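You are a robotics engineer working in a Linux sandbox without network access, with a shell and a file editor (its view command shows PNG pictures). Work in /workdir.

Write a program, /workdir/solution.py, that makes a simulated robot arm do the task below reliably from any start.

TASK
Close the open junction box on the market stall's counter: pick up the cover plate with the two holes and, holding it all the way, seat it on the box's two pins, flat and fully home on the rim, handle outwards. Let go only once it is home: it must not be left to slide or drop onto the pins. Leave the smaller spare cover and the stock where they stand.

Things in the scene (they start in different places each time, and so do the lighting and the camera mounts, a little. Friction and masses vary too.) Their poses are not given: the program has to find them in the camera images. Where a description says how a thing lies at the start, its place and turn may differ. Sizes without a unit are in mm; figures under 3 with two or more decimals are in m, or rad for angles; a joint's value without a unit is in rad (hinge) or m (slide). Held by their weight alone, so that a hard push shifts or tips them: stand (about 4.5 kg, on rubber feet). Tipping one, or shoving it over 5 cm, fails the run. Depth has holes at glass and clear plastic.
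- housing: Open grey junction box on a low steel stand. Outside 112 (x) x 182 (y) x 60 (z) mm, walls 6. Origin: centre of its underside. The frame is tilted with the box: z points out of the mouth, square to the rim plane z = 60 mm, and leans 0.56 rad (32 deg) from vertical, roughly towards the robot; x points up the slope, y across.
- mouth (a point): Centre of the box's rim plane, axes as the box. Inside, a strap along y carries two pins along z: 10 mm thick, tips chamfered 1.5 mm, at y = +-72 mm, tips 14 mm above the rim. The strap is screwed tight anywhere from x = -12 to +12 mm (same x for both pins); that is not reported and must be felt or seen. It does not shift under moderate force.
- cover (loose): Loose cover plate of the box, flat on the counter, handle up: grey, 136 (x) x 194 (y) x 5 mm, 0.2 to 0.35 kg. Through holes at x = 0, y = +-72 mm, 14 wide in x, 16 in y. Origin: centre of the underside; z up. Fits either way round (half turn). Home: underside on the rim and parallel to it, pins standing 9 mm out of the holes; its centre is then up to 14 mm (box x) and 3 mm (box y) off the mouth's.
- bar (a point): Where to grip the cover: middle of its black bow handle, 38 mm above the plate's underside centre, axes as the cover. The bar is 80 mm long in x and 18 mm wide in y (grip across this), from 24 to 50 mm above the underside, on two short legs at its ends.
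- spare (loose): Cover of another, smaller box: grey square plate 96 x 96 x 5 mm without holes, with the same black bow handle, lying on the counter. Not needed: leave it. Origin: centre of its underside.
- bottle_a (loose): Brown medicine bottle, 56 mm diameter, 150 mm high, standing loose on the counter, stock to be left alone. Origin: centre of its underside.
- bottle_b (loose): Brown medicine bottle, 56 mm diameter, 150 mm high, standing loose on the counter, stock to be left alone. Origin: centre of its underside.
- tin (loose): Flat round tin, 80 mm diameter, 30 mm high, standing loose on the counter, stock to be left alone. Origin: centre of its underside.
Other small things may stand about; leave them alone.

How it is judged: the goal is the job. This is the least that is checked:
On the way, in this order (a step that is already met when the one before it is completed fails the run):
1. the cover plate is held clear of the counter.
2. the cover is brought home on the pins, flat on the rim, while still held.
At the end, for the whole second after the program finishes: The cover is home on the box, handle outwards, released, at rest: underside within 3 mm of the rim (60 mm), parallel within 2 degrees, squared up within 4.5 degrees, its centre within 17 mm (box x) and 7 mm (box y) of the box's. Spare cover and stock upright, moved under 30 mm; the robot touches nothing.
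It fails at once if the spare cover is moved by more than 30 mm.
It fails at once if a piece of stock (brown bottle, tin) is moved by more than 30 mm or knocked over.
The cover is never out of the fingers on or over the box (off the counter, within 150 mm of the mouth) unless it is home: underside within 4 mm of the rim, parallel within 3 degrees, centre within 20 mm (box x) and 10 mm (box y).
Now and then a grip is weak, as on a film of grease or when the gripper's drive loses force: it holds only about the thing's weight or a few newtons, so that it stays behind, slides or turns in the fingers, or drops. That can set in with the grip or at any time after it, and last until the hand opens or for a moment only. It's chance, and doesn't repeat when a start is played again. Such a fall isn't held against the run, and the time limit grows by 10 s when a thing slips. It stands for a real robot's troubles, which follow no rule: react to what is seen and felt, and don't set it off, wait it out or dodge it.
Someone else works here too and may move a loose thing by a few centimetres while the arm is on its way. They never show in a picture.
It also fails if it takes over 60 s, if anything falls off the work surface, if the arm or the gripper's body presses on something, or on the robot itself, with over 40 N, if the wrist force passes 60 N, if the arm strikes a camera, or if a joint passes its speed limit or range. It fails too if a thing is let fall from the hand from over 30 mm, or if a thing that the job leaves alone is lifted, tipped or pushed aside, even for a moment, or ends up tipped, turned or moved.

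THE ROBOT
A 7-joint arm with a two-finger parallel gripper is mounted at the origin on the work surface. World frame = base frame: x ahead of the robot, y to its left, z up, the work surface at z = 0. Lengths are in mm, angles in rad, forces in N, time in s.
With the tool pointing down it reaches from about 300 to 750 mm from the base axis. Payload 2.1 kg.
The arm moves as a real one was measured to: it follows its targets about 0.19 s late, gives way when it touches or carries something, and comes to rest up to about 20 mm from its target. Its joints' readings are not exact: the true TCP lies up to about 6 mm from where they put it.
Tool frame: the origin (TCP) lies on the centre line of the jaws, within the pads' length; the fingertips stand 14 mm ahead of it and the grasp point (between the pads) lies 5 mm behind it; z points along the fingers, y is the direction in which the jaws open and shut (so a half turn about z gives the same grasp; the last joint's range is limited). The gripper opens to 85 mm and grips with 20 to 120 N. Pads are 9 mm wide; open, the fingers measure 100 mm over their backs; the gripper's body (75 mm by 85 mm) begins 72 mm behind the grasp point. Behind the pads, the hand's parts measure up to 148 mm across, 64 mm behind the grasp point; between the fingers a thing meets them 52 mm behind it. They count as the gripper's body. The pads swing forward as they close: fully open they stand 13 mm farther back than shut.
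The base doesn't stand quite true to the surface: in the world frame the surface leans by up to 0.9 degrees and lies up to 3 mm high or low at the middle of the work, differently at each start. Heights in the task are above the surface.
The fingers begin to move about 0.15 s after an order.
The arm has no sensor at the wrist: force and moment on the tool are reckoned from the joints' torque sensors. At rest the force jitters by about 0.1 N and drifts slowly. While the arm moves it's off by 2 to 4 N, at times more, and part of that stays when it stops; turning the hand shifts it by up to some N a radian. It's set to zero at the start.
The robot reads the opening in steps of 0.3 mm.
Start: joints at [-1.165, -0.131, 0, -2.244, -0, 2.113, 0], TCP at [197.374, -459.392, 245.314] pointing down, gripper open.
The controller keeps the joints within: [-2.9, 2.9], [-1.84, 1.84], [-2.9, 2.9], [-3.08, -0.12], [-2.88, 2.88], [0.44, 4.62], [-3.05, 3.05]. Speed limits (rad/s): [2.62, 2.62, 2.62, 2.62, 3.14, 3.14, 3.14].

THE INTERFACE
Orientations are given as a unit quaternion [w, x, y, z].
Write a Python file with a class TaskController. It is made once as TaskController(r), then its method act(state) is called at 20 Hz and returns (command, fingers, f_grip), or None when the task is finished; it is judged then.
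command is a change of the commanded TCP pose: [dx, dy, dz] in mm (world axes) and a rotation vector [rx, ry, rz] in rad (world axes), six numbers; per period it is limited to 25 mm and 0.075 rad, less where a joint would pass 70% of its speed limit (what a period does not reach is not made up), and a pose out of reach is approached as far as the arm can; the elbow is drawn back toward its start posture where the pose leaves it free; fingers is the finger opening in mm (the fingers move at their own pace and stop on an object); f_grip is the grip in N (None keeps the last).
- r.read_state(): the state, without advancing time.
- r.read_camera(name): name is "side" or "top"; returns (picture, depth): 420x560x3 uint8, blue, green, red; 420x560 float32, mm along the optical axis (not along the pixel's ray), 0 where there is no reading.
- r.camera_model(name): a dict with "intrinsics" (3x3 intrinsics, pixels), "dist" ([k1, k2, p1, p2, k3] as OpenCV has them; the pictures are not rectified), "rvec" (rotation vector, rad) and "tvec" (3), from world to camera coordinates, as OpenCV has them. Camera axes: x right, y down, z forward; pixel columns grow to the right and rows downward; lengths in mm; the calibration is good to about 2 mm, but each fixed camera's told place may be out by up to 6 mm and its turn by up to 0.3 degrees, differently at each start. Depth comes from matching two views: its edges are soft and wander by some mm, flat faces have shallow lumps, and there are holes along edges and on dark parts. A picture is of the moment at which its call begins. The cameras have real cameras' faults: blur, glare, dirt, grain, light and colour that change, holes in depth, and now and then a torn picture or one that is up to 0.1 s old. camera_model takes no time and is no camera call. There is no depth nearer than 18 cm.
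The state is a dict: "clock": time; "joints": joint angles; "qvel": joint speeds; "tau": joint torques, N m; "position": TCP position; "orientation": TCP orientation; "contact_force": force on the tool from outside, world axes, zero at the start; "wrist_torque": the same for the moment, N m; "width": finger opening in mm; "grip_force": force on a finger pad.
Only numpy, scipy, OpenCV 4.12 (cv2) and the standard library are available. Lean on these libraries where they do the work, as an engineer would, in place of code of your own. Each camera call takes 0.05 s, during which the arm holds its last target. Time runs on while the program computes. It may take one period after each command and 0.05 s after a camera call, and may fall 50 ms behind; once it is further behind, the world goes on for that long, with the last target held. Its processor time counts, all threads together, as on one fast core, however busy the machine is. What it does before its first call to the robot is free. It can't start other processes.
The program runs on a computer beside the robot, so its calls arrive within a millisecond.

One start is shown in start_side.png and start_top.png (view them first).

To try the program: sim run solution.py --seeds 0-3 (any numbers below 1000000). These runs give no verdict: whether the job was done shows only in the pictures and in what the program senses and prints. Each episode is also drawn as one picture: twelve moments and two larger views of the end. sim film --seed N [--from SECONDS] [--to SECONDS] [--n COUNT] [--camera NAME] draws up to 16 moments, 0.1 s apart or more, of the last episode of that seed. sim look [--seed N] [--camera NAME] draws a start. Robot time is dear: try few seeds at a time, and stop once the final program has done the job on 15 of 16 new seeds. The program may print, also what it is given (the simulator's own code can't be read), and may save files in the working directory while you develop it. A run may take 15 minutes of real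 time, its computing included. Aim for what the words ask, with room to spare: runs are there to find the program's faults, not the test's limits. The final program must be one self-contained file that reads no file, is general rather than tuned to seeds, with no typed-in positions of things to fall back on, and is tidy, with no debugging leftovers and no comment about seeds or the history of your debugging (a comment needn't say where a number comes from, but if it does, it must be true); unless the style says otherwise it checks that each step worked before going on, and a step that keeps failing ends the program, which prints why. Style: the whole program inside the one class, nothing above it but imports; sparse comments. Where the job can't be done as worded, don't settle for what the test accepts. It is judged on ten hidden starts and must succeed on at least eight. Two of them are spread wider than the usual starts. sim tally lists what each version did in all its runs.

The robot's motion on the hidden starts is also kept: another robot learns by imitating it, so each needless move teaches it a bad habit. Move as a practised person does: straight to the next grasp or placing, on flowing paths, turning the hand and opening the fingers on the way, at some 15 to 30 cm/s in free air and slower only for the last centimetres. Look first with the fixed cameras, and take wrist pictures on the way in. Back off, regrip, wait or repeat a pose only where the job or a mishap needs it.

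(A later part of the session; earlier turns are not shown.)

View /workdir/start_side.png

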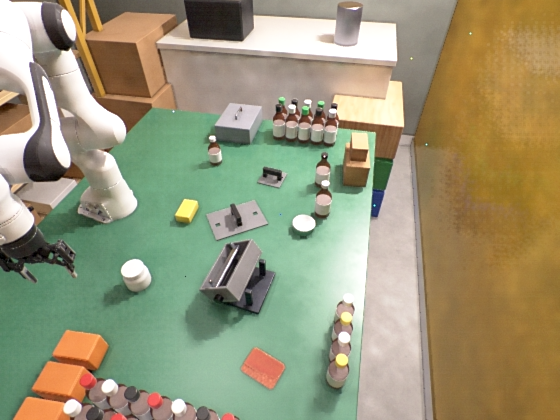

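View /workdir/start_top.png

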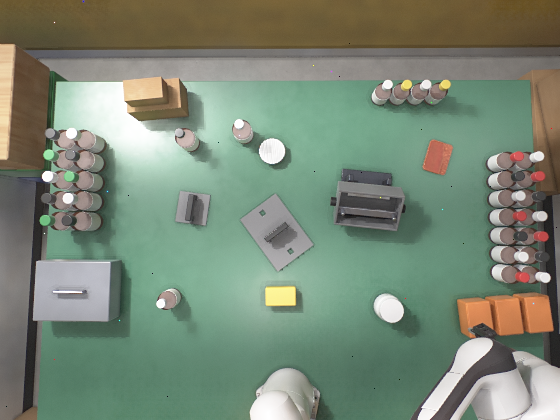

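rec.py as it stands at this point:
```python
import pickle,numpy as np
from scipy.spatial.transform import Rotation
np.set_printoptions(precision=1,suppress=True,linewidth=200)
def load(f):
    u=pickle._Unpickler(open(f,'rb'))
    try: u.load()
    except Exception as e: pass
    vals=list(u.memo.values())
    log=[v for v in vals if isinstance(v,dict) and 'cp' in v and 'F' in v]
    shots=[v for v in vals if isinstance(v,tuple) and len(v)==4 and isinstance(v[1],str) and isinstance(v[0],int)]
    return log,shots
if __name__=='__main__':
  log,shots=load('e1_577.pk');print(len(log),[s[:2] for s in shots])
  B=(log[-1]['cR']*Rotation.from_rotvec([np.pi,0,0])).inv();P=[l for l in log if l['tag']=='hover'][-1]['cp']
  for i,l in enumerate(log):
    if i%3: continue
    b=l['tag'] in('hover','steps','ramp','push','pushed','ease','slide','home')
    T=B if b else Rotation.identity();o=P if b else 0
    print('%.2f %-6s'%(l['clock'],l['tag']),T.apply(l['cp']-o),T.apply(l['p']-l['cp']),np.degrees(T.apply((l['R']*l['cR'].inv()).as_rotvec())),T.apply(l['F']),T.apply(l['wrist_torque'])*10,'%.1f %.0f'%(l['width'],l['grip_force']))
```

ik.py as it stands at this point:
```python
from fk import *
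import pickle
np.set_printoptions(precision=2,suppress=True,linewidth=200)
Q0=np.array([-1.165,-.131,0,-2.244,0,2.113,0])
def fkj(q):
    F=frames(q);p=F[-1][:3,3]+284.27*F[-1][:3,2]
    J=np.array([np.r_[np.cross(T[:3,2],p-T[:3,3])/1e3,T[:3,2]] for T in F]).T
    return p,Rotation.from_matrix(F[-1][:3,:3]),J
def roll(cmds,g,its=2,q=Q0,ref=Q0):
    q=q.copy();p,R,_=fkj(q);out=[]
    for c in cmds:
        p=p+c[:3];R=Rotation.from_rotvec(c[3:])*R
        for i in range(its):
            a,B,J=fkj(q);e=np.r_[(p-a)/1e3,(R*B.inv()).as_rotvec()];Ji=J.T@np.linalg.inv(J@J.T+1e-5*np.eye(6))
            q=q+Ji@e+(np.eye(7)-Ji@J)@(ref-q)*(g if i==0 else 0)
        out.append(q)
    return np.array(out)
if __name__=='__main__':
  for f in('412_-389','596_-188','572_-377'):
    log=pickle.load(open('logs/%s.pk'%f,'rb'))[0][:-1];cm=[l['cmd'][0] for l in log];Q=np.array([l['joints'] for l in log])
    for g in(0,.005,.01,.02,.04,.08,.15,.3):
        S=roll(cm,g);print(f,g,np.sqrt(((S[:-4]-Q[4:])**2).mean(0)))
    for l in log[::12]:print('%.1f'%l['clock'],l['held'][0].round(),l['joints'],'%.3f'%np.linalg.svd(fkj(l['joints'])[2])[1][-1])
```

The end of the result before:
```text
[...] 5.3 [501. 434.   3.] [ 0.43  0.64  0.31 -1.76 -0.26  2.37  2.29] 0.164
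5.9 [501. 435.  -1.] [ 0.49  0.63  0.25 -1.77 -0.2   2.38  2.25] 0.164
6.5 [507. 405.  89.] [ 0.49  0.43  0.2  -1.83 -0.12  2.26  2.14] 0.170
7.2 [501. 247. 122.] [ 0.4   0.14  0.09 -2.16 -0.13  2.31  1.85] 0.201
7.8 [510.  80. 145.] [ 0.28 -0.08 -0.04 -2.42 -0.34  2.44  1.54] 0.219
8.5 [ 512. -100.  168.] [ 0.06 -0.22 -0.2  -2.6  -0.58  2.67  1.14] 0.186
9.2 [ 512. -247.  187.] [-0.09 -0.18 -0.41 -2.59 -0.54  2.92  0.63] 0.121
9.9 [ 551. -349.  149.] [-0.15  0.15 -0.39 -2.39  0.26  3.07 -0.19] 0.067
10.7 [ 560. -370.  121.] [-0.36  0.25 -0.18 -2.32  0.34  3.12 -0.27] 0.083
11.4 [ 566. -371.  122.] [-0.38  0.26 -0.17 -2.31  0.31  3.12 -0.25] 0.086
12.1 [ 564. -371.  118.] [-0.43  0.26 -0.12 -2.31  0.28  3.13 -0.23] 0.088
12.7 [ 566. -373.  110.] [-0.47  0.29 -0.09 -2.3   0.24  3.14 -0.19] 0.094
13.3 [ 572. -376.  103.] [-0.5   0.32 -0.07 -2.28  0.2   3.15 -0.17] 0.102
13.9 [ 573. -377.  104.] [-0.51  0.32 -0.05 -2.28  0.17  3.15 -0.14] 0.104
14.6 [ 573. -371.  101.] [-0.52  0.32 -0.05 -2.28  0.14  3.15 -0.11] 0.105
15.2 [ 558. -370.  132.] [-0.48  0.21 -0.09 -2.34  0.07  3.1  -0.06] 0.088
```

```bash
cd /workdir; cat > ik2.py <<'E'
from ik import *
from rec import load
np.set_printoptions(precision=3,suppress=True,linewidth=200)
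from scipy.optimize import least_squares
S=[]
for f in('412_-389','596_-188','572_-377'):
    log=pickle.load(open('logs/%s.pk'%f,'rb'))[0][:-1];S.append(np.array([l['joints'] for l in log]))
for f in('e1_577.pk','e1_593.pk'): S.append(np.array([l['joints'] for l in load(f)[0]]))
# null-space component of the measured motion against candidate pulls
X=[];Y=[]
for Q in S:
    for i in range(0,len(Q)-8,4):
        q=Q[i+2];n=np.linalg.svd(fkj(q)[2])[2][-1];X.append(n*(Q0-Q[i+3]));Y.append(n@(Q[i+4]-Q[i])/4)
X=np.array(X);Y=np.array(Y);w=np.linalg.lstsq(X[:,[0,2,4,6]],Y,rcond=None)[0];print(w,Y.std(),(Y-X[:,[0,2,4,6]]@w).std())
w=np.linalg.lstsq(X,Y,rcond=None)[0];print(w,(Y-X@w).std())
w=np.linalg.lstsq(X[:,[2]],Y,rcond=None)[0];print(w,(Y-X[:,[2]]@w).std())
for Q in S[3:]:
    for q in Q[200:520:20]:print(q)
E
python3 ik2.py
```

```text
[-0.001  0.033  0.027 -0.001] 0.00691302941991853 0.0021596524367683053
[-0.001 -0.009  0.033  0.06   0.03  -0.    -0.001] 0.00215070478167146
[0.034] 0.003517649566391206
[ 0.647  0.37   0.06  -1.642 -0.033  2.01   2.143]
[ 0.625  0.268 -0.006 -1.793 -0.054  2.028  1.989]
[ 0.321 -0.167 -0.238 -2.407 -0.413  2.372  1.357]
[ 0.015 -0.112 -0.575 -2.501 -0.31   2.889  0.357]
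[-0.11  -0.034 -0.481 -2.457 -0.053  2.944  0.052]
[-0.32   0.209 -0.228 -2.347  0.268  3.061 -0.197]
[-0.392  0.209 -0.163 -2.341  0.231  3.063 -0.183]
[-0.443  0.209 -0.119 -2.337  0.176  3.063 -0.139]
[-0.481  0.209 -0.086 -2.333  0.138  3.063 -0.109]
[-0.509  0.209 -0.062 -2.334  0.112  3.063 -0.089]
[-0.518  0.209 -0.052 -2.335  0.082  3.063 -0.06 ]
[-0.529  0.209 -0.043 -2.335  0.062  3.063 -0.039]
[-0.552  0.209 -0.025 -2.335  0.063  3.063 -0.039]
[-0.557  0.209 -0.02  -2.326  0.056  3.063 -0.039]
[-0.562  0.21  -0.016 -2.322  0.052  3.063 -0.039]
[-0.567  0.238 -0.012 -2.303  0.049  3.063 -0.039]
[ 0.534  0.287  0.054 -1.77  -0.02   2.054 -0.347]
[ 0.519  0.196 -0.012 -1.914 -0.012  2.139 -0.348]
[ 0.277 -0.181 -0.193 -2.472 -0.012  2.567 -0.329]
[ 0.121 -0.244 -0.45  -2.619  0.214  2.855 -0.557]
[ 0.107 -0.226 -0.469 -2.619  0.344  2.888 -0.663]
[ 0.176  0.059 -0.437 -2.474  0.931  2.953 -1.116]
[ 0.027  0.059 -0.29  -2.469  0.931  2.957 -1.117]
[-0.073  0.059 -0.189 -2.464  0.93   2.958 -1.117]
[-0.146  0.059 -0.118 -2.461  0.919  2.958 -1.117]
[-0.197  0.059 -0.069 -2.461  0.919  2.96  -1.117]
[-0.225  0.059 -0.034 -2.464  0.919  2.966 -1.117]
[-0.245  0.059 -0.014 -2.466  0.919  2.971 -1.117]
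[-0.263  0.059  0.    -2.466  0.919  2.971 -1.117]
[-0.272  0.059  0.009 -2.459  0.881  2.971 -1.086]
[-0.285  0.059  0.022 -2.456  0.87   2.971 -1.075]
[-0.304  0.087  0.045 -2.439  0.87   2.971 -1.075]
```

```bash
cd /workdir; cat > ik3.py <<'E'
from ik import *
for f in('412_-389','596_-188','572_-377'):
    log=pickle.load(open('logs/%s.pk'%f,'rb'))[0][:-1];cm=[l['cmd'][0] for l in log];Q=np.array([l['joints'] for l in log])
    for g in(.02,.03,.04,.05):
        S=roll(cm,g*np.array([0,0,1,0,1,0,0]));print(f,g,np.sqrt(((S[:-4]-Q[4:])**2).mean(0)),S[-1],Q[-1])
E
python3 ik3.py
```

```text
412_-389 0.02 [0.62 0.12 0.68 0.09 0.55 0.08 0.43] [-0.48  0.11 -0.17 -2.43  1.56  3.07 -1.64] [ 1.15 -0.17 -1.9  -2.66  0.35  3.29 -0.64]
412_-389 0.03 [0.62 0.12 0.68 0.09 0.54 0.08 0.43] [-0.53  0.11 -0.12 -2.43  1.55  3.07 -1.64] [ 1.15 -0.17 -1.9  -2.66  0.35  3.29 -0.64]
412_-389 0.04 [0.62 0.12 0.68 0.09 0.54 0.08 0.43] [-0.58  0.11 -0.08 -2.43  1.55  3.08 -1.64] [ 1.15 -0.17 -1.9  -2.66  0.35  3.29 -0.64]
412_-389 0.05 [0.63 0.12 0.68 0.09 0.53 0.08 0.42] [-0.62  0.11 -0.03 -2.43  1.55  3.08 -1.64] [ 1.15 -0.17 -1.9  -2.66  0.35  3.29 -0.64]
596_-188 0.02 [0.45 0.06 0.46 0.04 0.2  0.06 0.13] [-0.71 -0.08  0.41 -2.51  0.94  2.91 -1.14] [-0.17 -0.08 -0.12 -2.53  0.88  2.97 -1.11]
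596_-188 0.03 [0.48 0.06 0.49 0.04 0.21 0.06 0.14] [-0.82 -0.08  0.52 -2.51  0.96  2.91 -1.15] [-0.17 -0.08 -0.12 -2.53  0.88  2.97 -1.11]
596_-188 0.04 [0.51 0.06 0.52 0.04 0.22 0.07 0.15] [-0.93 -0.08  0.63 -2.5   0.98  2.9  -1.16] [-0.17 -0.08 -0.12 -2.53  0.88  2.97 -1.11]
596_-188 0.05 [0.54 0.06 0.55 0.04 0.24 0.07 0.16] [-1.07 -0.09  0.77 -2.5   1.    2.89 -1.18] [-0.17 -0.08 -0.12 -2.53  0.88  2.97 -1.11]
572_-377 0.02 [0.27 0.05 0.26 0.04 0.19 0.04 0.14] [-0.68  0.08  0.08 -2.4  -0.03  3.03  0.01] [-0.48  0.07 -0.1  -2.43  0.03  3.04 -0.02]
572_-377 0.03 [0.25 0.05 0.24 0.04 0.19 0.04 0.15] [-0.73  0.08  0.12 -2.4  -0.04  3.03  0.03] [-0.48  0.07 -0.1  -2.43  0.03  3.04 -0.02]
572_-377 0.04 [0.26 0.05 0.24 0.04 0.21 0.04 0.16] [-0.75  0.08  0.15 -2.4  -0.05  3.03  0.04] [-0.48  0.07 -0.1  -2.43  0.03  3.04 -0.02]
572_-377 0.05 [0.27 0.05 0.25 0.04 0.23 0.04 0.18] [-0.77  0.08  0.16 -2.4  -0.06  3.03  0.04] [-0.48  0.07 -0.1  -2.43  0.03  3.04 -0.02]
```

```bash
cd /workdir; cat > ik3.py <<'E'
from ik import *
from rec import load
np.set_printoptions(precision=2,suppress=True,linewidth=200)
from scipy.optimize import least_squares
S=[]
for f in('412_-389','596_-188','572_-377'):
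    log=pickle.load(open('logs/%s.pk'%f,'rb'))[0][:-1];S.append(([l['cmd'][0] for l in log],np.array([l['joints'] for l in log])))
cm,Q=S[0];M=roll(cm,.033*np.array([0,0,1,0,1,0,0]))
for i in range(0,len(cm)-4,10):print(i,M[i],Q[i+4])
for f in('e1_577.pk','e1_593.pk'):
  log=load(f)[0][:480];cm=[np.r_[b['cp']-a['cp'],(b['cR']*a['cR'].inv()).as_rotvec()] for a,b in zip([log[0]]+log,log)];Q=np.array([l['joints'] for l in log])
  M=roll(cm,.033*np.array([0,0,1,0,1,0,0]));print()
  for i in range(0,len(cm)-4,25):print(i,M[i],Q[i+4])
E
python3 ik3.py
```

```text
0 [-1.16 -0.14  0.   -2.25  0.    2.11  0.  ] [-1.16 -0.13  0.   -2.25  0.    2.11 -0.  ]
10 [-1.09 -0.34  0.08 -2.48  0.04  2.17  0.07] [-1.09 -0.26  0.07 -2.41  0.02  2.14  0.06]
20 [-0.91 -0.42  0.19 -2.61  0.11  2.22 -0.01] [-0.9  -0.39  0.16 -2.58  0.07  2.2   0.04]
30 [-0.69 -0.37  0.31 -2.62  0.17  2.28 -0.2 ] [-0.65 -0.38  0.24 -2.62  0.11  2.26 -0.13]
40 [-0.5  -0.27  0.44 -2.57  0.19  2.34 -0.41] [-0.39 -0.28  0.31 -2.59  0.12  2.33 -0.33]
50 [-0.34 -0.16  0.59 -2.51  0.15  2.4  -0.56] [-0.16 -0.17  0.39 -2.54  0.12  2.39 -0.5 ]
60 [-0.23  0.13  0.73 -2.32 -0.13  2.43 -0.42] [ 0.05  0.07  0.44 -2.36 -0.04  2.43 -0.48]
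70 [-0.06  0.44  0.65 -2.1  -0.4   2.41 -0.23] [ 0.2   0.34  0.38 -2.13 -0.17  2.44 -0.39]
80 [-0.03  0.49  0.61 -2.1  -0.48  2.49 -0.18] [ 0.29  0.41  0.29 -2.13 -0.19  2.53 -0.38]
90 [-0.04  0.5   0.62 -2.1  -0.47  2.5  -0.18] [ 0.33  0.42  0.25 -2.13 -0.18  2.54 -0.38]
100 [-0.06  0.48  0.65 -2.11 -0.44  2.48 -0.22] [ 0.36  0.42  0.22 -2.13 -0.14  2.54 -0.41]
110 [-0.32  0.01  0.81 -2.36 -0.02  2.43 -0.51] [ 0.35  0.12  0.16 -2.26 -0.03  2.42 -0.49]
120 [-0.32 -0.37  0.62 -2.68  0.34  2.54 -0.66] [ 0.25 -0.2   0.05 -2.62 -0.    2.55 -0.43]
130 [-0.37 -0.6   0.43 -2.92  0.45  2.7  -0.59] [ 0.01 -0.48 -0.01 -2.89 -0.06  2.71 -0.26]
140 [-0.52 -0.66  0.25 -3.01  0.45  2.84 -0.52] [-0.27 -0.62 -0.09 -3.02 -0.08  2.84 -0.16]
150 [-0.67 -0.48  0.04 -2.89  0.4   2.95 -0.54] [-0.44 -0.52 -0.3  -2.94 -0.09  2.96 -0.19]
160 [-0.39 -0.17 -0.33 -2.68  0.66  3.08 -0.84] [-0.12 -0.24 -0.69 -2.75  0.15  3.09 -0.45]
170 [-0.18 -0.06 -0.48 -2.58  1.16  3.09 -1.26] [ 0.44 -0.18 -1.22 -2.71  0.35  3.19 -0.62]
180 [-0.27  0.02 -0.38 -2.51  1.37  3.08 -1.46] [ 0.73 -0.18 -1.5  -2.68  0.36  3.22 -0.64]
190 [-0.38  0.07 -0.28 -2.47  1.47  3.07 -1.56] [ 0.99 -0.18 -1.75 -2.66  0.36  3.25 -0.64]
200 [-0.47  0.1  -0.19 -2.45  1.52  3.07 -1.61] [ 1.1  -0.17 -1.86 -2.66  0.35  3.27 -0.64]

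0 [-1.17 -0.13  0.   -2.24  0.    2.11  0.  ] [-1.17 -0.13 -0.   -2.25  0.    2.11  0.  ]
25 [-0.9  -0.66  0.32 -2.69  0.22  2.05  0.5 ] [-0.88 -0.58  0.27 -2.65  0.17  2.07  0.49]
50 [-0.93 -0.34  1.38 -2.18  0.39  2.08  1.62] [-0.39 -0.21  0.88 -2.26  0.14  2.11  1.77]
75 [-1.5  -0.77  1.87 -1.6   0.76  1.8   1.68] [ 0.2   0.42  0.58 -1.64 -0.25  1.99  2.26]
100 [-1.5  -0.98  1.92 -1.69  0.99  1.93  1.57] [ 0.42  0.53  0.32 -1.74 -0.2   2.22  2.25]
125 [-1.53 -1.11  1.99 -1.7   1.13  2.    1.52] [ 0.54  0.63  0.18 -1.77 -0.15  2.36  2.22]
150 [-1.52 -1.13  1.97 -1.69  1.15  1.98  1.52] [ 0.6   0.63  0.11 -1.76 -0.1   2.37  2.18]
175 [-1.48 -1.05  1.86 -1.69  1.07  1.88  1.54] [ 0.63  0.55  0.08 -1.75 -0.06  2.29  2.16]
200 [-1.46 -0.94  1.71 -1.58  0.94  1.69  1.6 ] [ 0.65  0.37  0.06 -1.64 -0.03  2.01  2.14]
225 [-1.23 -0.86  1.44 -2.13  0.77  1.97  1.03] [ 0.53  0.06 -0.08 -2.09 -0.18  2.14  1.75]
250 [-1.48 -0.31  1.09 -2.51  0.43  2.82 -0.02] [ 0.04 -0.18 -0.49 -2.52 -0.51  2.77  0.71]
275 [-1.39 -0.04  0.82 -2.43  0.11  2.96 -0.08] [-0.1  -0.04 -0.49 -2.46 -0.07  2.94  0.06]
300 [-1.05  0.22  0.4  -2.31 -0.48  3.06  0.37] [-0.34  0.21 -0.21 -2.34  0.27  3.06 -0.2 ]
325 [-0.95  0.21  0.32 -2.31 -0.37  3.06  0.29] [-0.42  0.21 -0.14 -2.34  0.2   3.06 -0.16]
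350 [-0.89  0.21  0.26 -2.31 -0.3   3.06  0.24] [-0.47  0.21 -0.1  -2.33  0.15  3.06 -0.12]
375 [-0.84  0.2   0.22 -2.33 -0.27  3.08  0.21] [-0.51  0.21 -0.06 -2.33  0.11  3.06 -0.09]
400 [-0.79  0.2   0.18 -2.33 -0.26  3.08  0.22] [-0.52  0.21 -0.05 -2.33  0.07  3.06 -0.05]
425 [-0.8   0.2   0.18 -2.33 -0.22  3.08  0.17] [-0.55  0.21 -0.03 -2.33  0.06  3.06 -0.04]
450 [-0.79  0.21  0.18 -2.31 -0.2   3.06  0.16] [-0.56  0.21 -0.02 -2.33  0.06  3.06 -0.04]
475 [-0.78  0.21  0.17 -2.29 -0.19  3.05  0.15] [-0.56  0.21 -0.02 -2.32  0.05  3.06 -0.04]

0 [-1.17 -0.13  0.   -2.24  0.    2.11  0.  ] [-1.16 -0.13  0.   -2.25 -0.    2.11  0.  ]
25 [-0.83 -0.57  0.21 -2.65  0.13  2.08 -0.2 ] [-0.82 -0.5   0.18 -2.61  0.09  2.1  -0.16]
50 [-0.35 -0.13  0.75 -2.23  0.09  2.13 -0.23] [-0.13 -0.17  0.51 -2.29  0.1   2.13 -0.2 ]
75 [-0.11  0.36  0.8  -1.75 -0.3   2.   -0.17] [ 0.22  0.29  0.41 -1.78 -0.11  2.05 -0.28]
100 [-0.02  0.51  0.68 -1.87 -0.41  2.24 -0.1 ] [ 0.37  0.44  0.23 -1.87 -0.11  2.27 -0.29]
125 [ 0.05  0.63  0.57 -1.88 -0.49  2.37 -0.05] [ 0.46  0.55  0.13 -1.9  -0.1   2.42 -0.3 ]
150 [ 0.07  0.62  0.56 -1.88 -0.48  2.37 -0.06] [ 0.5   0.55  0.09 -1.9  -0.07  2.43 -0.32]
175 [ 0.02  0.49  0.62 -1.87 -0.38  2.25 -0.12] [ 0.52  0.47  0.07 -1.88 -0.04  2.34 -0.34]
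200 [-0.04  0.34  0.71 -1.76 -0.25  2.01 -0.2 ] [ 0.54  0.29  0.05 -1.77 -0.02  2.05 -0.35]
225 [-0.3  -0.09  0.64 -2.26  0.06  2.37 -0.35] [ 0.44  0.01 -0.08 -2.19 -0.01  2.33 -0.33]
250 [-0.42 -0.27  0.2  -2.61  0.49  2.8  -0.74] [ 0.13 -0.24 -0.37 -2.61  0.11  2.81 -0.46]
275 [-0.43 -0.21  0.1  -2.59  0.65  2.86 -0.88] [ 0.11 -0.23 -0.47 -2.62  0.33  2.88 -0.65]
300 [-0.46  0.03  0.2  -2.47  0.88  3.   -1.08] [ 0.14  0.06 -0.4  -2.47  0.93  2.95 -1.12]
325 [-0.56  0.04  0.31 -2.47  0.86  3.01 -1.06] [-0.02  0.06 -0.24 -2.47  0.93  2.96 -1.12]
350 [-0.64  0.04  0.38 -2.47  0.83  3.01 -1.04] [-0.13  0.06 -0.14 -2.46  0.92  2.96 -1.12]
375 [-0.69  0.04  0.43 -2.48  0.86  3.01 -1.07] [-0.19  0.06 -0.07 -2.46  0.92  2.96 -1.12]
400 [-0.71  0.03  0.47 -2.48  0.86  3.02 -1.05] [-0.23  0.06 -0.03 -2.47  0.92  2.97 -1.12]
425 [-0.74  0.04  0.48 -2.48  0.86  3.01 -1.06] [-0.25  0.06 -0.01 -2.47  0.92  2.97 -1.12]
450 [-0.75  0.04  0.49 -2.46  0.81  3.01 -1.01] [-0.27  0.06  0.01 -2.46  0.9   2.97 -1.1 ]
475 [-0.77  0.05  0.5  -2.45  0.77  3.01 -0.98] [-0.28  0.06  0.02 -2.46  0.87  2.97 -1.07]
```

```bash
cd /workdir; sed -i 's/@(ref-q)\*(g if i==0 else 0)/@((ref-q)*(g if i==0 else 0))/' ik.py; cat > ik3.py <<'E'
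from ik import *
for f in('412_-389','596_-188','572_-377'):
    log=pickle.load(open('logs/%s.pk'%f,'rb'))[0][:-1];cm=[l['cmd'][0] for l in log];Q=np.array([l['joints'] for l in log])
    for g in(.025,.033,.04,.05):
        S=roll(cm,g*np.array([0,0,1,0,1,0,0]));print(f,g,np.sqrt(((S[:-4]-Q[4:])**2).mean(0)),S[-1],Q[-1])
E
python3 ik3.py
```

```text
412_-389 0.025 [0.05 0.05 0.05 0.04 0.06 0.02 0.05] [ 1.21 -0.24 -1.97 -2.62  0.36  3.31 -0.67] [ 1.15 -0.17 -1.9  -2.66  0.35  3.29 -0.64]
412_-389 0.033 [0.02 0.05 0.02 0.04 0.04 0.02 0.04] [ 1.21 -0.24 -1.97 -2.62  0.34  3.31 -0.65] [ 1.15 -0.17 -1.9  -2.66  0.35  3.29 -0.64]
412_-389 0.04 [0.03 0.05 0.03 0.04 0.04 0.02 0.04] [ 1.21 -0.23 -1.98 -2.62  0.33  3.31 -0.65] [ 1.15 -0.17 -1.9  -2.66  0.35  3.29 -0.64]
412_-389 0.05 [0.06 0.05 0.05 0.03 0.05 0.02 0.04] [ 1.21 -0.23 -1.98 -2.62  0.33  3.31 -0.64] [ 1.15 -0.17 -1.9  -2.66  0.35  3.29 -0.64]
596_-188 0.025 [0.05 0.04 0.05 0.04 0.04 0.02 0.03] [-0.18 -0.07 -0.12 -2.52  0.86  2.94 -1.08] [-0.17 -0.08 -0.12 -2.53  0.88  2.97 -1.11]
596_-188 0.033 [0.04 0.04 0.04 0.04 0.03 0.02 0.03] [-0.23 -0.07 -0.07 -2.52  0.87  2.94 -1.09] [-0.17 -0.08 -0.12 -2.53  0.88  2.97 -1.11]
596_-188 0.04 [0.06 0.04 0.06 0.04 0.03 0.02 0.03] [-0.27 -0.07 -0.03 -2.52  0.88  2.94 -1.09] [-0.17 -0.08 -0.12 -2.53  0.88  2.97 -1.11]
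596_-188 0.05 [0.11 0.04 0.11 0.04 0.04 0.03 0.03] [-0.33 -0.07  0.03 -2.52  0.88  2.93 -1.1 ] [-0.17 -0.08 -0.12 -2.53  0.88  2.97 -1.11]
572_-377 0.025 [0.07 0.04 0.07 0.04 0.04 0.03 0.04] [-0.49  0.08 -0.1  -2.4   0.04  3.03 -0.04] [-0.48  0.07 -0.1  -2.43  0.03  3.04 -0.02]
572_-377 0.033 [0.04 0.04 0.04 0.04 0.03 0.03 0.03] [-0.53  0.08 -0.06 -2.4   0.03  3.03 -0.03] [-0.48  0.07 -0.1  -2.43  0.03  3.04 -0.02]
572_-377 0.04 [0.06 0.04 0.05 0.04 0.04 0.03 0.04] [-0.56  0.08 -0.04 -2.4   0.02  3.03 -0.02] [-0.48  0.07 -0.1  -2.43  0.03  3.04 -0.02]
572_-377 0.05 [0.09 0.04 0.08 0.04 0.07 0.03 0.06] [-0.58  0.08 -0.02 -2.4   0.01  3.03 -0.01] [-0.48  0.07 -0.1  -2.43  0.03  3.04 -0.02]
```

```bash
cd /workdir; cat > ex.py <<'E'
from ik import *
import itertools,time
A_=np.array(A)*1e3;D_=np.array(Dd)*1e3
def fkb(q):
    n=len(q);R=np.tile(np.eye(3),(n,1,1));p=np.zeros((n,3));Z=[];O=[]
    for a,d,al,t in zip(A_,D_,AL,q.T):
        x,y,z=R[:,:,0],R[:,:,1],R[:,:,2];y,z=np.cos(al)*y+np.sin(al)*z,np.cos(al)*z-np.sin(al)*y
        p=p+a*x+d*z;c,s=np.cos(t)[:,None],np.sin(t)[:,None];R=np.stack([c*x+s*y,c*y-s*x,z],2);Z.append(z);O.append(p)
    tcp=p+284.27*z;Z=np.stack(Z,1);O=np.stack(O,1)
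    return tcp,R,np.concatenate([np.cross(Z,tcp[:,None]-O)/1e3,Z],2).transpose(0,2,1),O
def rollb(q,P,R,dts):
    out=[]
    for k in range(P.shape[1]):
        for it in range(2):
            p,r,J,O=fkb(q);e=np.c_[(P[:,k]-p)/1e3,Rotation.from_matrix(R[:,k]@r.transpose(0,2,1)).as_rotvec()]
            b=-q*np.array([0,0,1,0,1,0,0])*(.66*dts[k]/2)
            q=q+b+(J.transpose(0,2,1)@np.linalg.solve(J@J.transpose(0,2,1)+1e-4*np.eye(6),(e[...,None]-J@b[...,None])))[...,0]
        out.append(q)
    return np.stack(out,1)
def stiff(q):
    p,R,J,O=fkb(q);J=np.concatenate([R.transpose(0,2,1)@J[:,:3],R.transpose(0,2,1)@J[:,3:]],1)
    C=J/np.array([150,150,150,100,60,50,20])@J.transpose(0,2,1)
    return np.linalg.inv(C+np.diag([2e-4,2e-4,0,.002,.002,.01]))[:,2,2]/1e3
if __name__=='__main__':
  for f in('412_-389','596_-188','572_-377'):
    log=pickle.load(open('logs/%s.pk'%f,'rb'))[0];l=[l for l in log if 'lower' in l['ph']][-1];print(stiff(l['joints'][None]))
  flip=Rotation.from_rotvec([np.pi,0,0])
  def plan(r,dy,bul,late,side,az=-.5,c0=(500,330),y0=.3):
    B=Rotation.from_euler('ZY',[az+dy,-.56]);n=B.apply([0,0,1]);g=np.array([r*np.cos(az),r*np.sin(az),98])
    u=np.linspace(0,1,36);e=g+n*95;r0=np.hypot(*c0);a0=np.arctan2(c0[1],c0[0]);r1=np.hypot(*e[:2]);a1=np.arctan2(e[1],e[0])
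    rr=r0+(r1-r0)*u+bul*np.sin(np.pi*u**1.5);aa=a0+(a1-a0)*u
    P=np.c_[rr*np.cos(aa),rr*np.sin(aa),33+(e[2]-33)*np.minimum(1,u*3)+20*np.sin(np.pi*u)]
    ss=lambda x:(lambda x:x*x*(3-2*x))(np.clip(x,0,1))
    t=ss((u-late)/(1-late));yaw=y0+(az+dy-y0)*ss(u)
    head=aa+dy*1.0+(az-a1)+side*(1-t)
    Rr=Rotation.from_rotvec(np.c_[np.sin(head),-np.cos(head),0*u]*(.56*t)[:,None])*Rotation.from_rotvec(np.outer(yaw,[0,0,1]))*flip
    h=np.r_[np.linspace(95,55,8),np.linspace(55,33,12)]
    P=np.vstack([np.tile(P[0],(12,1)),P,g+np.outer(h,n)]);M=Rr.as_matrix();M=np.concatenate([np.tile(M[0],(12,1,1)),M,np.tile(M[-1],(20,1,1))])
    return P,M
  fam=list(itertools.product((0,50,100),(0,.3,.6),(-1,0,1)))
  for r in(420,445,480,520,550,570,600,640,700):
    for dy in(-12,0,8,15,25):
      PM=[plan(r,np.radians(dy),*f) for f in fam];q=np.tile([.55,.5,.1,-1.9,0,2.4,.3],(len(fam),1))
      Q=rollb(q,np.array([x[0] for x in PM]),np.array([x[1] for x in PM]),np.full(68,.1));k=stiff(Q[:,-1]);i=k.argmin();b=fam.index((50,.3,0))
      print(r,dy,'k min %.1f med %.1f max %.1f base %.1f'%(k.min(),np.median(k),k.max(),k[b]),fam[i],Q[i,-1],Q[b,-1],'q4min %.2f'%Q[b,:,3].min(),'vmax %.1f'%(abs(np.diff(Q[b,12:],axis=0)).max()*10))
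E
python3 ex.py
```

```text
[23.12]
[2.55]
[1.83]
420 -12 k min 11.3 med 11.8 max 12.4 base 11.8 (0, 0, 1) [-0.96 -0.39  0.55 -3.13 -0.14  3.34  0.47] [-1.   -0.39  0.55 -3.13 -0.26  3.34  0.56] q4min -3.19 vmax 0.7
420 0 k min 7.1 med 7.1 max 7.3 base 7.1 (100, 0.3, 1) [-0.51 -0.32  0.   -3.14 -0.02  3.38  0.01] [-0.56 -0.32  0.02 -3.14 -0.1   3.38  0.07] q4min -3.23 vmax 0.7
420 8 k min 8.3 med 8.7 max 9.3 base 8.7 (100, 0.6, -1) [-0.25 -0.34 -0.39 -3.14 -0.13  3.36 -0.16] [-0.21 -0.35 -0.4  -3.14 -0.03  3.36 -0.23] q4min -3.22 vmax 0.7
420 15 k min 11.8 med 12.2 max 12.8 base 12.2 (0, 0.6, -1) [-0.03 -0.4  -0.65 -3.12 -0.01  3.31 -0.45] [-0.   -0.41 -0.64 -3.12  0.09  3.31 -0.52] q4min -3.20 vmax 0.7
420 25 k min 14.2 med 14.6 max 14.9 base 14.6 (0, 0.6, -1) [ 0.11 -0.48 -0.84 -3.08  0.15  3.2  -0.83] [ 0.12 -0.48 -0.81 -3.08  0.26  3.2  -0.91] q4min -3.14 vmax 0.7
445 -12 k min 11.1 med 11.8 max 12.6 base 11.8 (0, 0, 1) [-1.1  -0.32  0.67 -3.05 -0.15  3.34  0.47] [-1.15 -0.33  0.68 -3.05 -0.3   3.34  0.58] q4min -3.11 vmax 0.7
445 0 k min 5.6 med 5.6 max 5.9 base 5.6 (100, 0.3, 1) [-0.51 -0.24  0.01 -3.07 -0.02  3.39  0.01] [-0.57 -0.24  0.04 -3.07 -0.11  3.39  0.08] q4min -3.15 vmax 0.6
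445 8 k min 7.2 med 7.8 max 8.5 base 7.8 (100, 0.6, -1) [-0.16 -0.26 -0.47 -3.06 -0.15  3.37 -0.13] [-0.11 -0.27 -0.49 -3.06 -0.04  3.37 -0.21] q4min -3.15 vmax 0.6
445 15 k min 12.0 med 12.5 max 13.0 base 12.5 (0, 0.6, -1) [ 0.12 -0.33 -0.78 -3.05  0.    3.32 -0.45] [ 0.15 -0.34 -0.77 -3.05  0.11  3.32 -0.53] q4min -3.12 vmax 0.6
445 25 k min 14.9 med 15.2 max 15.3 base 15.2 (0, 0.6, -1) [ 0.27 -0.43 -0.95 -3.01  0.19  3.21 -0.85] [ 0.27 -0.43 -0.92 -3.    0.33  3.21 -0.95] q4min -3.06 vmax 0.7
480 -12 k min 4.6 med 15.2 max 15.7 base 15.3 (100, 0, -1) [-1.04 -0.14  0.37 -2.71 -1.71  3.16  1.77] [-1.42 -0.26  0.92 -2.93 -0.41  3.34  0.67] q4min -2.99 vmax 1.0
480 0 k min 4.2 med 4.4 max 4.7 base 4.3 (100, 0.6, 1) [-0.51 -0.14  0.01 -2.96 -0.02  3.38  0.01] [-0.6  -0.14  0.07 -2.96 -0.1   3.38  0.08] q4min -3.04 vmax 0.6
480 8 k min 7.8 med 8.8 max 9.8 base 8.8 (50, 0.6, -1) [ 0.07 -0.18 -0.68 -2.95 -0.16  3.36 -0.11] [ 0.12 -0.19 -0.7  -2.96 -0.05  3.36 -0.2 ] q4min -3.04 vmax 0.6
480 15 k min 15.9 med 16.4 max 16.8 base 16.4 (0, 0.6, -1) [ 0.39 -0.27 -1.   -2.94  0.05  3.31 -0.47] [ 0.41 -0.28 -0.99 -2.94  0.18  3.31 -0.57] q4min -3.02 vmax 0.6
480 25 k min 17.1 med 18.3 max 18.4 base 18.4 (100, 0, 1) [ 0.5  -0.33 -1.01 -2.84  0.84  3.18 -1.34] [ 0.51 -0.36 -1.09 -2.89  0.46  3.21 -1.04] q4min -2.95 vmax 0.7
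520 -12 k min 3.6 med 3.9 max 34.5 base 4.0 (100, 0, -1) [-0.68 -0.03  0.03 -2.62 -1.58  3.11  1.63] [-0.97 -0.04  0.31 -2.62 -1.58  3.12  1.63] q4min -2.84 vmax 0.9
520 0 k min 3.3 med 3.5 max 3.9 base 3.5 (100, 0.6, 1) [-0.52 -0.05  0.02 -2.84 -0.01  3.35  0.01] [-0.64 -0.05  0.12 -2.84 -0.07  3.35  0.05] q4min -2.92 vmax 0.6
520 8 k min 26.1 med 27.2 max 28.6 base 27.2 (0, 0.6, -1) [ 0.63 -0.12 -1.2  -2.83 -0.07  3.33 -0.17] [ 0.65 -0.13 -1.2  -2.83  0.03  3.33 -0.25] q4min -2.92 vmax 0.9
520 15 k min 33.6 med 34.5 max 34.7 base 34.5 (100, 0, 1) [ 0.84 -0.24 -1.3  -2.78  0.64  3.29 -0.94] [ 0.79 -0.24 -1.32 -2.81  0.34  3.29 -0.69] q4min -2.89 vmax 1.0
520 25 k min 4.2 med 11.0 max 29.7 base 7.4 (100, 0, 1) [-0.13 -0.06 -0.34 -2.63  1.35  2.95 -1.7 ] [ 0.31 -0.08 -0.78 -2.64  1.31  2.98 -1.68] q4min -2.81 vmax 0.8
550 -12 k min 3.2 med 3.2 max 3.8 base 3.2 (100, 0, -1) [-0.53  0.03 -0.1  -2.55 -1.47  3.11  1.53] [-0.67  0.03  0.04 -2.55 -1.47  3.1   1.54] q4min -2.74 vmax 0.9
550 0 k min 2.8 med 3.0 max 3.3 base 3.0 (100, 0.6, 1) [-0.53  0.02  0.03 -2.74  0.01  3.33 -0.01] [-0.65  0.02  0.16 -2.74  0.05  3.33 -0.04] q4min -2.83 vmax 0.6
550 8 k min 59.0 med 62.5 max 62.9 base 62.6 (100, 0, 1) [ 1.22 -0.14 -1.68 -2.72  0.41  3.31 -0.56] [ 1.2  -0.13 -1.69 -2.73  0.24  3.31 -0.42] q4min -2.83 vmax 1.6
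550 15 k min 3.6 med 47.7 max 51.6 base 7.2 (100, 0, 1) [-0.1   0.03 -0.29 -2.55  1.45  3.05 -1.57] [ 0.48  0.04 -0.87 -2.55  1.47  3.03 -1.58] q4min -2.78 vmax 1.2
550 25 k min 3.2 med 3.5 max 38.9 base 3.5 (100, 0, 1) [-0.31  0.02 -0.16 -2.55  1.32  2.92 -1.66] [-0.16  0.02 -0.31 -2.55  1.32  2.92 -1.66] q4min -2.70 vmax 0.9
570 -12 k min 2.9 med 2.9 max 3.1 base 2.9 (50, 0.3, -1) [-0.49  0.08 -0.14 -2.5  -1.38  3.11  1.46] [-0.54  0.08 -0.09 -2.5  -1.39  3.1   1.46] q4min -2.68 vmax 1.0
570 0 k min 2.6 med 2.6 max 2.7 base 2.6 (100, 0.6, 1) [-0.5   0.07 -0.   -2.68 -0.    3.31  0.  ] [-0.47  0.07 -0.04 -2.68 -0.04  3.31  0.04] q4min -2.77 vmax 0.7
570 8 k min 3.3 med 5.3 max 16.7 base 15.4 (100, 0, 1) [-0.07  0.09 -0.27 -2.49  1.44  3.13 -1.41] [ 1.54 -0.14 -2.   -2.66  0.43  3.29 -0.58] q4min -2.76 vmax 2.8
570 15 k min 3.1 med 3.4 max 27.3 base 3.3 (100, 0, 1) [-0.26  0.07 -0.13 -2.5   1.38  3.05 -1.51] [-0.1   0.08 -0.3  -2.5   1.4   3.04 -1.52] q4min -2.70 vmax 0.8
570 25 k min 2.8 med 2.9 max 3.5 base 2.9 (100, 0, 1) [-0.4   0.06 -0.08 -2.49  1.28  2.91 -1.63] [-0.3   0.06 -0.18 -2.49  1.29  2.91 -1.63] q4min -2.63 vmax 0.9
600 -12 k min 2.6 med 2.6 max 2.6 base 2.6 (0, 0.3, 0) [-0.41  0.14 -0.2  -2.44 -1.22  3.11  1.31] [-0.34  0.14 -0.28 -2.44 -1.2   3.12  1.3 ] q4min -2.59 vmax 1.0
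600 0 k min 2.3 med 2.3 max 2.3 base 2.3 (0, 0.6, 1) [-0.5   0.13  0.02 -2.58  0.09  3.27 -0.08] [-0.5   0.13  0.04 -2.58  0.18  3.27 -0.15] q4min -2.68 vmax 1.2
600 8 k min 2.6 med 2.7 max 3.1 base 2.7 (100, 0, 1) [-0.41  0.15  0.05 -2.44  1.23  3.15 -1.23] [-0.3   0.15 -0.06 -2.43  1.26  3.13 -1.26] q4min -2.64 vmax 0.9
600 15 k min 2.6 med 2.7 max 2.9 base 2.7 (100, 0, 1) [-0.44  0.14  0.03 -2.42  1.26  3.05 -1.4 ] [-0.35  0.14 -0.06 -2.42  1.28  3.04 -1.42] q4min -2.59 vmax 0.9
600 25 k min 2.3 med 2.4 max 2.5 base 2.4 (100, 0, 1) [-0.51  0.13  0.03 -2.41  1.2   2.91 -1.56] [-0.44  0.13 -0.04 -2.4   1.22  2.9  -1.56] q4min -2.53 vmax 0.9
640 -12 k min 2.2 med 2.3 max 2.5 base 2.3 (0, 0, 1) [-0.19  0.23 -0.39 -2.37 -0.82  3.14  0.98] [-0.09  0.24 -0.47 -2.39 -0.71  3.16  0.89] q4min -2.48 vmax 0.8
640 0 k min 2.0 med 2.1 max 2.1 base 2.1 (100, 0.6, 1) [-0.47  0.22 -0.01 -2.45  0.13  3.23 -0.11] [-0.46  0.22 -0.01 -2.45  0.16  3.23 -0.13] q4min -2.56 vmax 0.6
640 8 k min 2.2 med 2.2 max 2.2 base 2.2 (100, 0, -1) [-0.67  0.23  0.26 -2.38  0.77  3.17 -0.85] [-0.61  0.23  0.21 -2.37  0.84  3.16 -0.91] q4min -2.51 vmax 0.8
640 15 k min 2.2 med 2.2 max 2.2 base 2.2 (100, 0, -1) [-0.65  0.22  0.22 -2.33  1.01  3.07 -1.2 ] [-0.57  0.22  0.14 -2.33  1.05  3.06 -1.23] q4min -2.46 vmax 0.9
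640 25 k min 2.0 med 2.0 max 2.0 base 2.0 (100, 0, -1) [-0.65  0.22  0.17 -2.3   1.05  2.92 -1.43] [-0.59  0.22  0.1  -2.29  1.08  2.91 -1.44] q4min -2.41 vmax 0.9
700 -12 k min 1.9 med 1.9 max 2.0 base 2.0 (0, 0.3, -1) [-0.16  0.36 -0.36 -2.22 -0.29  3.11  0.54] [-0.13  0.37 -0.38 -2.22 -0.23  3.11  0.5 ] q4min -2.32 vmax 0.6
700 0 k min 1.8 med 1.8 max 1.8 base 1.8 (100, 0.6, -1) [-0.46  0.34 -0.03 -2.24  0.09  3.14 -0.07] [-0.45  0.34 -0.03 -2.24  0.12  3.14 -0.1 ] q4min -2.35 vmax 0.6
700 8 k min 1.8 med 1.8 max 1.8 base 1.8 (50, 0, 1) [-0.63  0.35  0.17 -2.22  0.42  3.12 -0.54] [-0.64  0.35  0.18 -2.22  0.4   3.12 -0.53] q4min -2.32 vmax 0.6
700 15 k min 1.8 med 1.8 max 1.8 base 1.8 (0, 0.3, -1) [-0.69  0.35  0.22 -2.18  0.66  3.04 -0.9 ] [-0.71  0.35  0.25 -2.18  0.63  3.05 -0.88] q4min -2.28 vmax 0.7
700 25 k min 1.6 med 1.6 max 1.6 base 1.6 (0, 0.3, -1) [-0.7   0.36  0.2  -2.12  0.82  2.91 -1.23] [-0.74  0.36  0.24 -2.12  0.79  2.92 -1.21] q4min -2.22 vmax 0.8
```

```bash
cd /workdir; cat > ex2.py <<'E'
from ex import *
flip=Rotation.from_rotvec([np.pi,0,0])
def plan(r,dy,beta,c0,y0,az=-.5):
    B=Rotation.from_euler('ZY',[az+dy,-.56]);n=B.apply([0,0,1]);g=np.array([r*np.cos(az),r*np.sin(az),98]);G=Rotation.from_rotvec([0,beta,0])*flip
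    ss=lambda x:(lambda x:x*x*(3-2*x))(np.clip(x,0,1))
    u=np.linspace(0,1,36);C=Rotation.from_rotvec([0,0,y0]);p0,R0,_=fkj(Q0);c=np.r_[c0,33]
    def polar(a,b):
        rr=np.interp(u,[0,1],[np.hypot(*a[:2]),np.hypot(*b[:2])]);aa=np.interp(u,[0,1],[np.arctan2(a[1],a[0]),np.arctan2(b[1],b[0])]);return np.c_[rr*np.cos(aa),rr*np.sin(aa)]
    P1=np.c_[polar(p0,c),245-212*u**2];R1=R0*Rotation.from_rotvec(np.outer(ss(u),(R0.inv()*C*G).as_rotvec()))
    e=g+n*110;P=np.c_[polar(c,e),33+(e[2]-33)*np.minimum(1,u*3)+20*np.sin(np.pi*u)];R=C*Rotation.from_rotvec(np.outer(ss(u),(C.inv()*B).as_rotvec()))*G
    h=np.r_[np.linspace(110,55,8),np.linspace(55,33,12),np.linspace(33,110,8)]
    M1=R1.as_matrix();M=R.as_matrix()
    return np.vstack([P1,np.tile(c,(10,1)),P,g+np.outer(h,n)]),np.concatenate([M1,np.tile(M1[-1],(10,1,1)),M,np.tile(M[-1],(28,1,1))])
covers=[(c,y) for c in((500,430),(450,100),(650,150),(540,-20)) for y in(-1.5,-.7,0,.6,1.1)]
for beta in(0,12,18,24):
  print('beta',beta)
  for r in(400,445,480,520,560,600,650,700):
    o=''
    for dy in(-15,0,10,20,30):
      PM=[plan(r,np.radians(dy),np.radians(beta),*c) for c in covers]
      Q=rollb(np.tile(Q0,(len(PM),1)),np.array([x[0] for x in PM]),np.array([x[1] for x in PM]),np.full(110,.1));k=stiff(Q[:,-9])
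      o+=' | k %4.1f %4.1f q4 %.2f v %.1f'%(np.median(k),k.max(),Q[:,46:,3].min(),abs(np.diff(Q[:,60:],axis=1)).max()*10)
    print(r,o)
  print('grasp q4',Q[:,45,3]);print('q3',Q[:,45,2]);print('q7',Q[:,45,6]);print('v',abs(np.diff(Q[:,:60],axis=1)).max((1,2))*10)
E
python3 ex2.py
```

```text
beta 0
400  | k 13.9 14.5 q4 -3.26 v 1.3 | k  9.0  9.2 q4 -3.30 v 1.0 | k 11.2 11.8 q4 -3.29 v 0.9 | k 14.6 15.0 q4 -3.23 v 1.1 | k 14.1 14.6 q4 -3.16 v 1.1
445  | k 13.2 13.7 q4 -3.13 v 1.7 | k  5.6  6.0 q4 -3.17 v 0.8 | k  9.1  9.9 q4 -3.15 v 1.2 | k 14.5 14.8 q4 -3.11 v 1.4 | k 14.6 14.8 q4 -3.04 v 1.3
480  | k 16.8 17.0 q4 -3.03 v 2.5 | k  4.3  4.9 q4 -3.07 v 0.9 | k 11.1 12.3 q4 -3.05 v 1.7 | k 18.3 18.4 q4 -3.01 v 1.6 | k 17.2 17.4 q4 -2.95 v 1.6
520  | k 27.3 34.6 q4 -2.91 v 2.8 | k  3.4  4.2 q4 -2.95 v 1.6 | k 32.2 32.8 q4 -2.93 v 2.6 | k 31.5 31.8 q4 -2.90 v 1.9 | k 22.5 26.6 q4 -2.85 v 1.8
560  | k  3.2 37.6 q4 -2.79 v 2.4 | k  2.8  3.0 q4 -2.83 v 3.9 | k 38.1 38.6 q4 -2.82 v 3.1 | k  8.9 34.5 q4 -2.79 v 2.0 | k  3.3 22.7 q4 -2.75 v 1.7
600  | k  2.6  2.8 q4 -2.66 v 1.0 | k  2.3  2.4 q4 -2.71 v 2.4 | k  3.0  6.4 q4 -2.71 v 3.9 | k  2.7  4.2 q4 -2.69 v 2.8 | k  2.3  2.9 q4 -2.66 v 1.9
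650  | k  2.1  2.1 q4 -2.55 v 1.1 | k  2.0  2.0 q4 -2.58 v 1.6 | k  2.1  2.2 q4 -2.58 v 1.9 | k  2.0  2.1 q4 -2.57 v 1.9 | k  1.8  1.8 q4 -2.55 v 2.0
700  | k  1.8  1.9 q4 -2.53 v 1.1 | k  1.8  1.8 q4 -2.53 v 1.3 | k  1.8  1.8 q4 -2.53 v 1.6 | k  1.7  1.7 q4 -2.53 v 1.8 | k  1.5  1.5 q4 -2.53 v 1.8
grasp q4 [-1.78 -1.78 -1.77 -1.77 -1.77 -2.53 -2.53 -2.53 -2.53 -2.53 -1.74 -1.74 -1.74 -1.74 -1.74 -2.26 -2.26 -2.26 -2.26 -2.26]
q3 [0.18 0.2  0.22 0.24 0.25 0.29 0.27 0.26 0.25 0.25 0.13 0.15 0.17 0.19 0.2  0.18 0.18 0.19 0.19 0.19]
q7 [ 2.31  1.52  0.83  0.24 -0.26  1.8   1.    0.3  -0.31 -0.81  1.8   1.01  0.32 -0.27 -0.77  1.54  0.75  0.05 -0.55 -1.05]
v [0.83 0.66 0.68 0.69 0.7  0.71 0.62 0.59 0.57 0.58 0.75 0.52 0.51 0.52 0.53 0.71 0.49 0.4  0.41 0.63]
beta 12
400  | k  5.4  5.4 q4 -3.09 v 0.7 | k  5.0  5.1 q4 -3.11 v 0.6 | k  5.2  5.2 q4 -3.10 v 0.7 | k  5.4  5.4 q4 -3.07 v 0.8 | k  5.3  5.3 q4 -3.03 v 0.9
445  | k  4.1  4.2 q4 -2.97 v 0.7 | k  3.6  3.6 q4 -2.99 v 0.6 | k  3.9  4.0 q4 -2.98 v 0.7 | k  4.5  4.6 q4 -2.95 v 0.8 | k  4.6  4.8 q4 -2.90 v 1.0
480  | k  3.2  3.4 q4 -2.87 v 0.7 | k  2.8  2.9 q4 -2.89 v 0.6 | k  3.3  3.5 q4 -2.88 v 0.7 | k  3.9  4.2 q4 -2.85 v 0.9 | k  3.7  4.2 q4 -2.81 v 1.0
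520  | k  2.4  2.5 q4 -2.75 v 0.7 | k  2.3  2.3 q4 -2.78 v 0.6 | k  2.6  2.9 q4 -2.77 v 0.7 | k  2.9  3.2 q4 -2.74 v 0.9 | k  2.6  2.9 q4 -2.69 v 1.1
560  | k  1.9  1.9 q4 -2.63 v 0.7 | k  1.9  2.0 q4 -2.66 v 0.6 | k  2.0  2.2 q4 -2.65 v 0.8 | k  2.1  2.3 q4 -2.62 v 0.9 | k  1.9  2.0 q4 -2.58 v 1.1
600  | k  1.5  1.5 q4 -2.54 v 0.7 | k  1.6  1.6 q4 -2.54 v 0.7 | k  1.6  1.7 q4 -2.54 v 0.8 | k  1.6  1.7 q4 -2.54 v 1.0 | k  1.4  1.5 q4 -2.54 v 1.1
650  | k  1.2  1.3 q4 -2.54 v 0.7 | k  1.3  1.3 q4 -2.54 v 0.7 | k  1.3  1.3 q4 -2.54 v 0.9 | k  1.2  1.3 q4 -2.54 v 1.0 | k  1.1  1.1 q4 -2.54 v 1.1
700  | k  1.1  1.1 q4 -2.54 v 0.7 | k  1.1  1.1 q4 -2.54 v 0.7 | k  1.1  1.1 q4 -2.54 v 0.9 | k  1.0  1.0 q4 -2.54 v 1.0 | k  1.0  1.0 q4 -2.54 v 1.1
grasp q4 [-1.92 -1.72 -1.54 -1.46 -1.48 -2.54 -2.4  -2.33 -2.33 -2.38 -1.77 -1.55 -1.43 -1.44 -1.53 -2.22 -2.07 -2.03 -2.07 -2.14]
q3 [0.28 0.29 0.26 0.23 0.22 0.34 0.3  0.27 0.25 0.24 0.23 0.21 0.18 0.16 0.14 0.26 0.22 0.19 0.17 0.15]
q7 [ 2.09  1.3   0.7   0.19 -0.23  1.33  0.73  0.23 -0.19 -0.55  1.57  0.86  0.26 -0.24 -0.65  1.21  0.58  0.05 -0.41 -0.79]
v [0.86 0.6  0.58 0.61 0.64 0.67 0.47 0.42 0.4  0.46 0.75 0.48 0.45 0.48 0.51 0.66 0.41 0.34 0.37 0.5 ]
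beta 18
400  | k  3.3  3.4 q4 -3.00 v 0.6 | k  3.4  3.4 q4 -3.02 v 0.6 | k  3.4  3.4 q4 -3.01 v 0.7 | k  3.3  3.4 q4 -2.99 v 0.8 | k  3.2  3.3 q4 -2.95 v 0.9
445  | k  2.5  2.6 q4 -2.88 v 0.6 | k  2.5  2.6 q4 -2.90 v 0.6 | k  2.6  2.7 q4 -2.89 v 0.7 | k  2.7  2.7 q4 -2.87 v 0.8 | k  2.6  2.7 q4 -2.83 v 0.9
480  | k  2.1  2.1 q4 -2.78 v 0.6 | k  2.1  2.1 q4 -2.80 v 0.6 | k  2.1  2.2 q4 -2.79 v 0.7 | k  2.2  2.3 q4 -2.77 v 0.8 | k  2.2  2.3 q4 -2.73 v 0.9
520  | k  1.7  1.7 q4 -2.66 v 0.6 | k  1.7  1.8 q4 -2.68 v 0.6 | k  1.7  1.9 q4 -2.67 v 0.7 | k  1.8  1.9 q4 -2.65 v 0.8 | k  1.7  1.8 q4 -2.61 v 0.9
560  | k  1.4  1.4 q4 -2.54 v 0.6 | k  1.4  1.5 q4 -2.56 v 0.6 | k  1.4  1.5 q4 -2.55 v 0.7 | k  1.4  1.5 q4 -2.53 v 0.8 | k  1.3  1.4 q4 -2.52 v 1.0
600  | k  1.2  1.2 q4 -2.52 v 0.6 | k  1.2  1.2 q4 -2.52 v 0.6 | k  1.2  1.2 q4 -2.52 v 0.7 | k  1.2  1.2 q4 -2.52 v 0.9 | k  1.1  1.1 q4 -2.52 v 1.0
650  | k  1.0  1.0 q4 -2.52 v 0.6 | k  1.0  1.0 q4 -2.52 v 0.6 | k  1.0  1.0 q4 -2.52 v 0.7 | k  0.9  1.0 q4 -2.52 v 0.9 | k  0.9  0.9 q4 -2.52 v 1.0
700  | k  0.8  0.8 q4 -2.52 v 0.6 | k  0.8  0.9 q4 -2.52 v 0.6 | k  0.8  0.8 q4 -2.52 v 0.8 | k  0.8  0.8 q4 -2.52 v 0.9 | k  0.7  0.8 q4 -2.52 v 1.0
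grasp q4 [-1.97 -1.68 -1.4  -1.26 -1.3  -2.52 -2.32 -2.22 -2.23 -2.3  -1.77 -1.44 -1.22 -1.25 -1.4  -2.19 -1.97 -1.9  -1.96 -2.08]
q3 [0.35 0.33 0.27 0.22 0.19 0.36 0.3  0.27 0.25 0.23 0.29 0.23 0.17 0.13 0.12 0.28 0.22 0.18 0.16 0.14]
q7 [ 1.94  1.21  0.65  0.17 -0.23  1.12  0.65  0.22 -0.16 -0.48  1.45  0.81  0.24 -0.24 -0.62  1.08  0.53  0.05 -0.37 -0.71]
v [0.83 0.57 0.55 0.59 0.63 0.63 0.47 0.4  0.39 0.43 0.72 0.47 0.44 0.47 0.51 0.62 0.39 0.32 0.36 0.45]
beta 24
400  | k  2.3  2.3 q4 -2.91 v 0.6 | k  2.3  2.3 q4 -2.92 v 0.6 | k  2.3  2.3 q4 -2.92 v 0.7 | k  2.3  2.3 q4 -2.90 v 0.8 | k  2.2  2.2 q4 -2.88 v 0.9
445  | k  1.8  1.8 q4 -2.79 v 0.6 | k  1.8  1.9 q4 -2.80 v 0.6 | k  1.8  1.9 q4 -2.80 v 0.7 | k  1.8  1.9 q4 -2.78 v 0.8 | k  1.8  1.8 q4 -2.75 v 0.9
480  | k  1.5  1.5 q4 -2.69 v 0.6 | k  1.5  1.6 q4 -2.70 v 0.6 | k  1.5  1.6 q4 -2.70 v 0.7 | k  1.5  1.6 q4 -2.68 v 0.8 | k  1.5  1.5 q4 -2.65 v 0.9
520  | k  1.2  1.3 q4 -2.57 v 0.6 | k  1.3  1.3 q4 -2.58 v 0.6 | k  1.3  1.3 q4 -2.58 v 0.7 | k  1.3  1.3 q4 -2.56 v 0.8 | k  1.2  1.3 q4 -2.53 v 0.9
560  | k  1.0  1.1 q4 -2.49 v 0.6 | k  1.1  1.1 q4 -2.49 v 0.6 | k  1.1  1.1 q4 -2.49 v 0.7 | k  1.0  1.1 q4 -2.49 v 0.8 | k  1.0  1.0 q4 -2.49 v 0.9
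600  | k  0.9  0.9 q4 -2.49 v 0.6 | k  0.9  0.9 q4 -2.49 v 0.6 | k  0.9  0.9 q4 -2.49 v 0.7 | k  0.9  0.9 q4 -2.49 v 0.8 | k  0.8  0.9 q4 -2.49 v 0.9
650  | k  0.7  0.8 q4 -2.49 v 0.5 | k  0.7  0.8 q4 -2.49 v 0.6 | k  0.7  0.8 q4 -2.49 v 0.7 | k  0.7  0.7 q4 -2.49 v 0.8 | k  0.7  0.7 q4 -2.49 v 0.9
700  | k  0.6  0.6 q4 -2.49 v 0.5 | k  0.6  0.6 q4 -2.49 v 0.6 | k  0.6  0.6 q4 -2.49 v 0.7 | k  0.6  0.6 q4 -2.49 v 0.8 | k  0.6  0.6 q4 -2.49 v 0.9
grasp q4 [-2.01 -1.63 -1.23 -1.   -1.07 -2.49 -2.24 -2.1  -2.12 -2.22 -1.77 -1.3  -0.94 -0.99 -1.26 -2.15 -1.86 -1.76 -1.84 -2.01]
q3 [0.45 0.36 0.27 0.2  0.16 0.37 0.3  0.26 0.24 0.23 0.34 0.24 0.16 0.1  0.09 0.31 0.23 0.17 0.14 0.13]
q7 [ 1.77  1.14  0.63  0.15 -0.24  0.95  0.59  0.21 -0.14 -0.42  1.34  0.77  0.23 -0.25 -0.61  0.97  0.5   0.04 -0.34 -0.64]
v [0.78 0.55 0.53 0.61 0.64 0.57 0.46 0.4  0.38 0.43 0.68 0.46 0.52 0.66 0.56 0.57 0.37 0.32 0.36 0.41]
```

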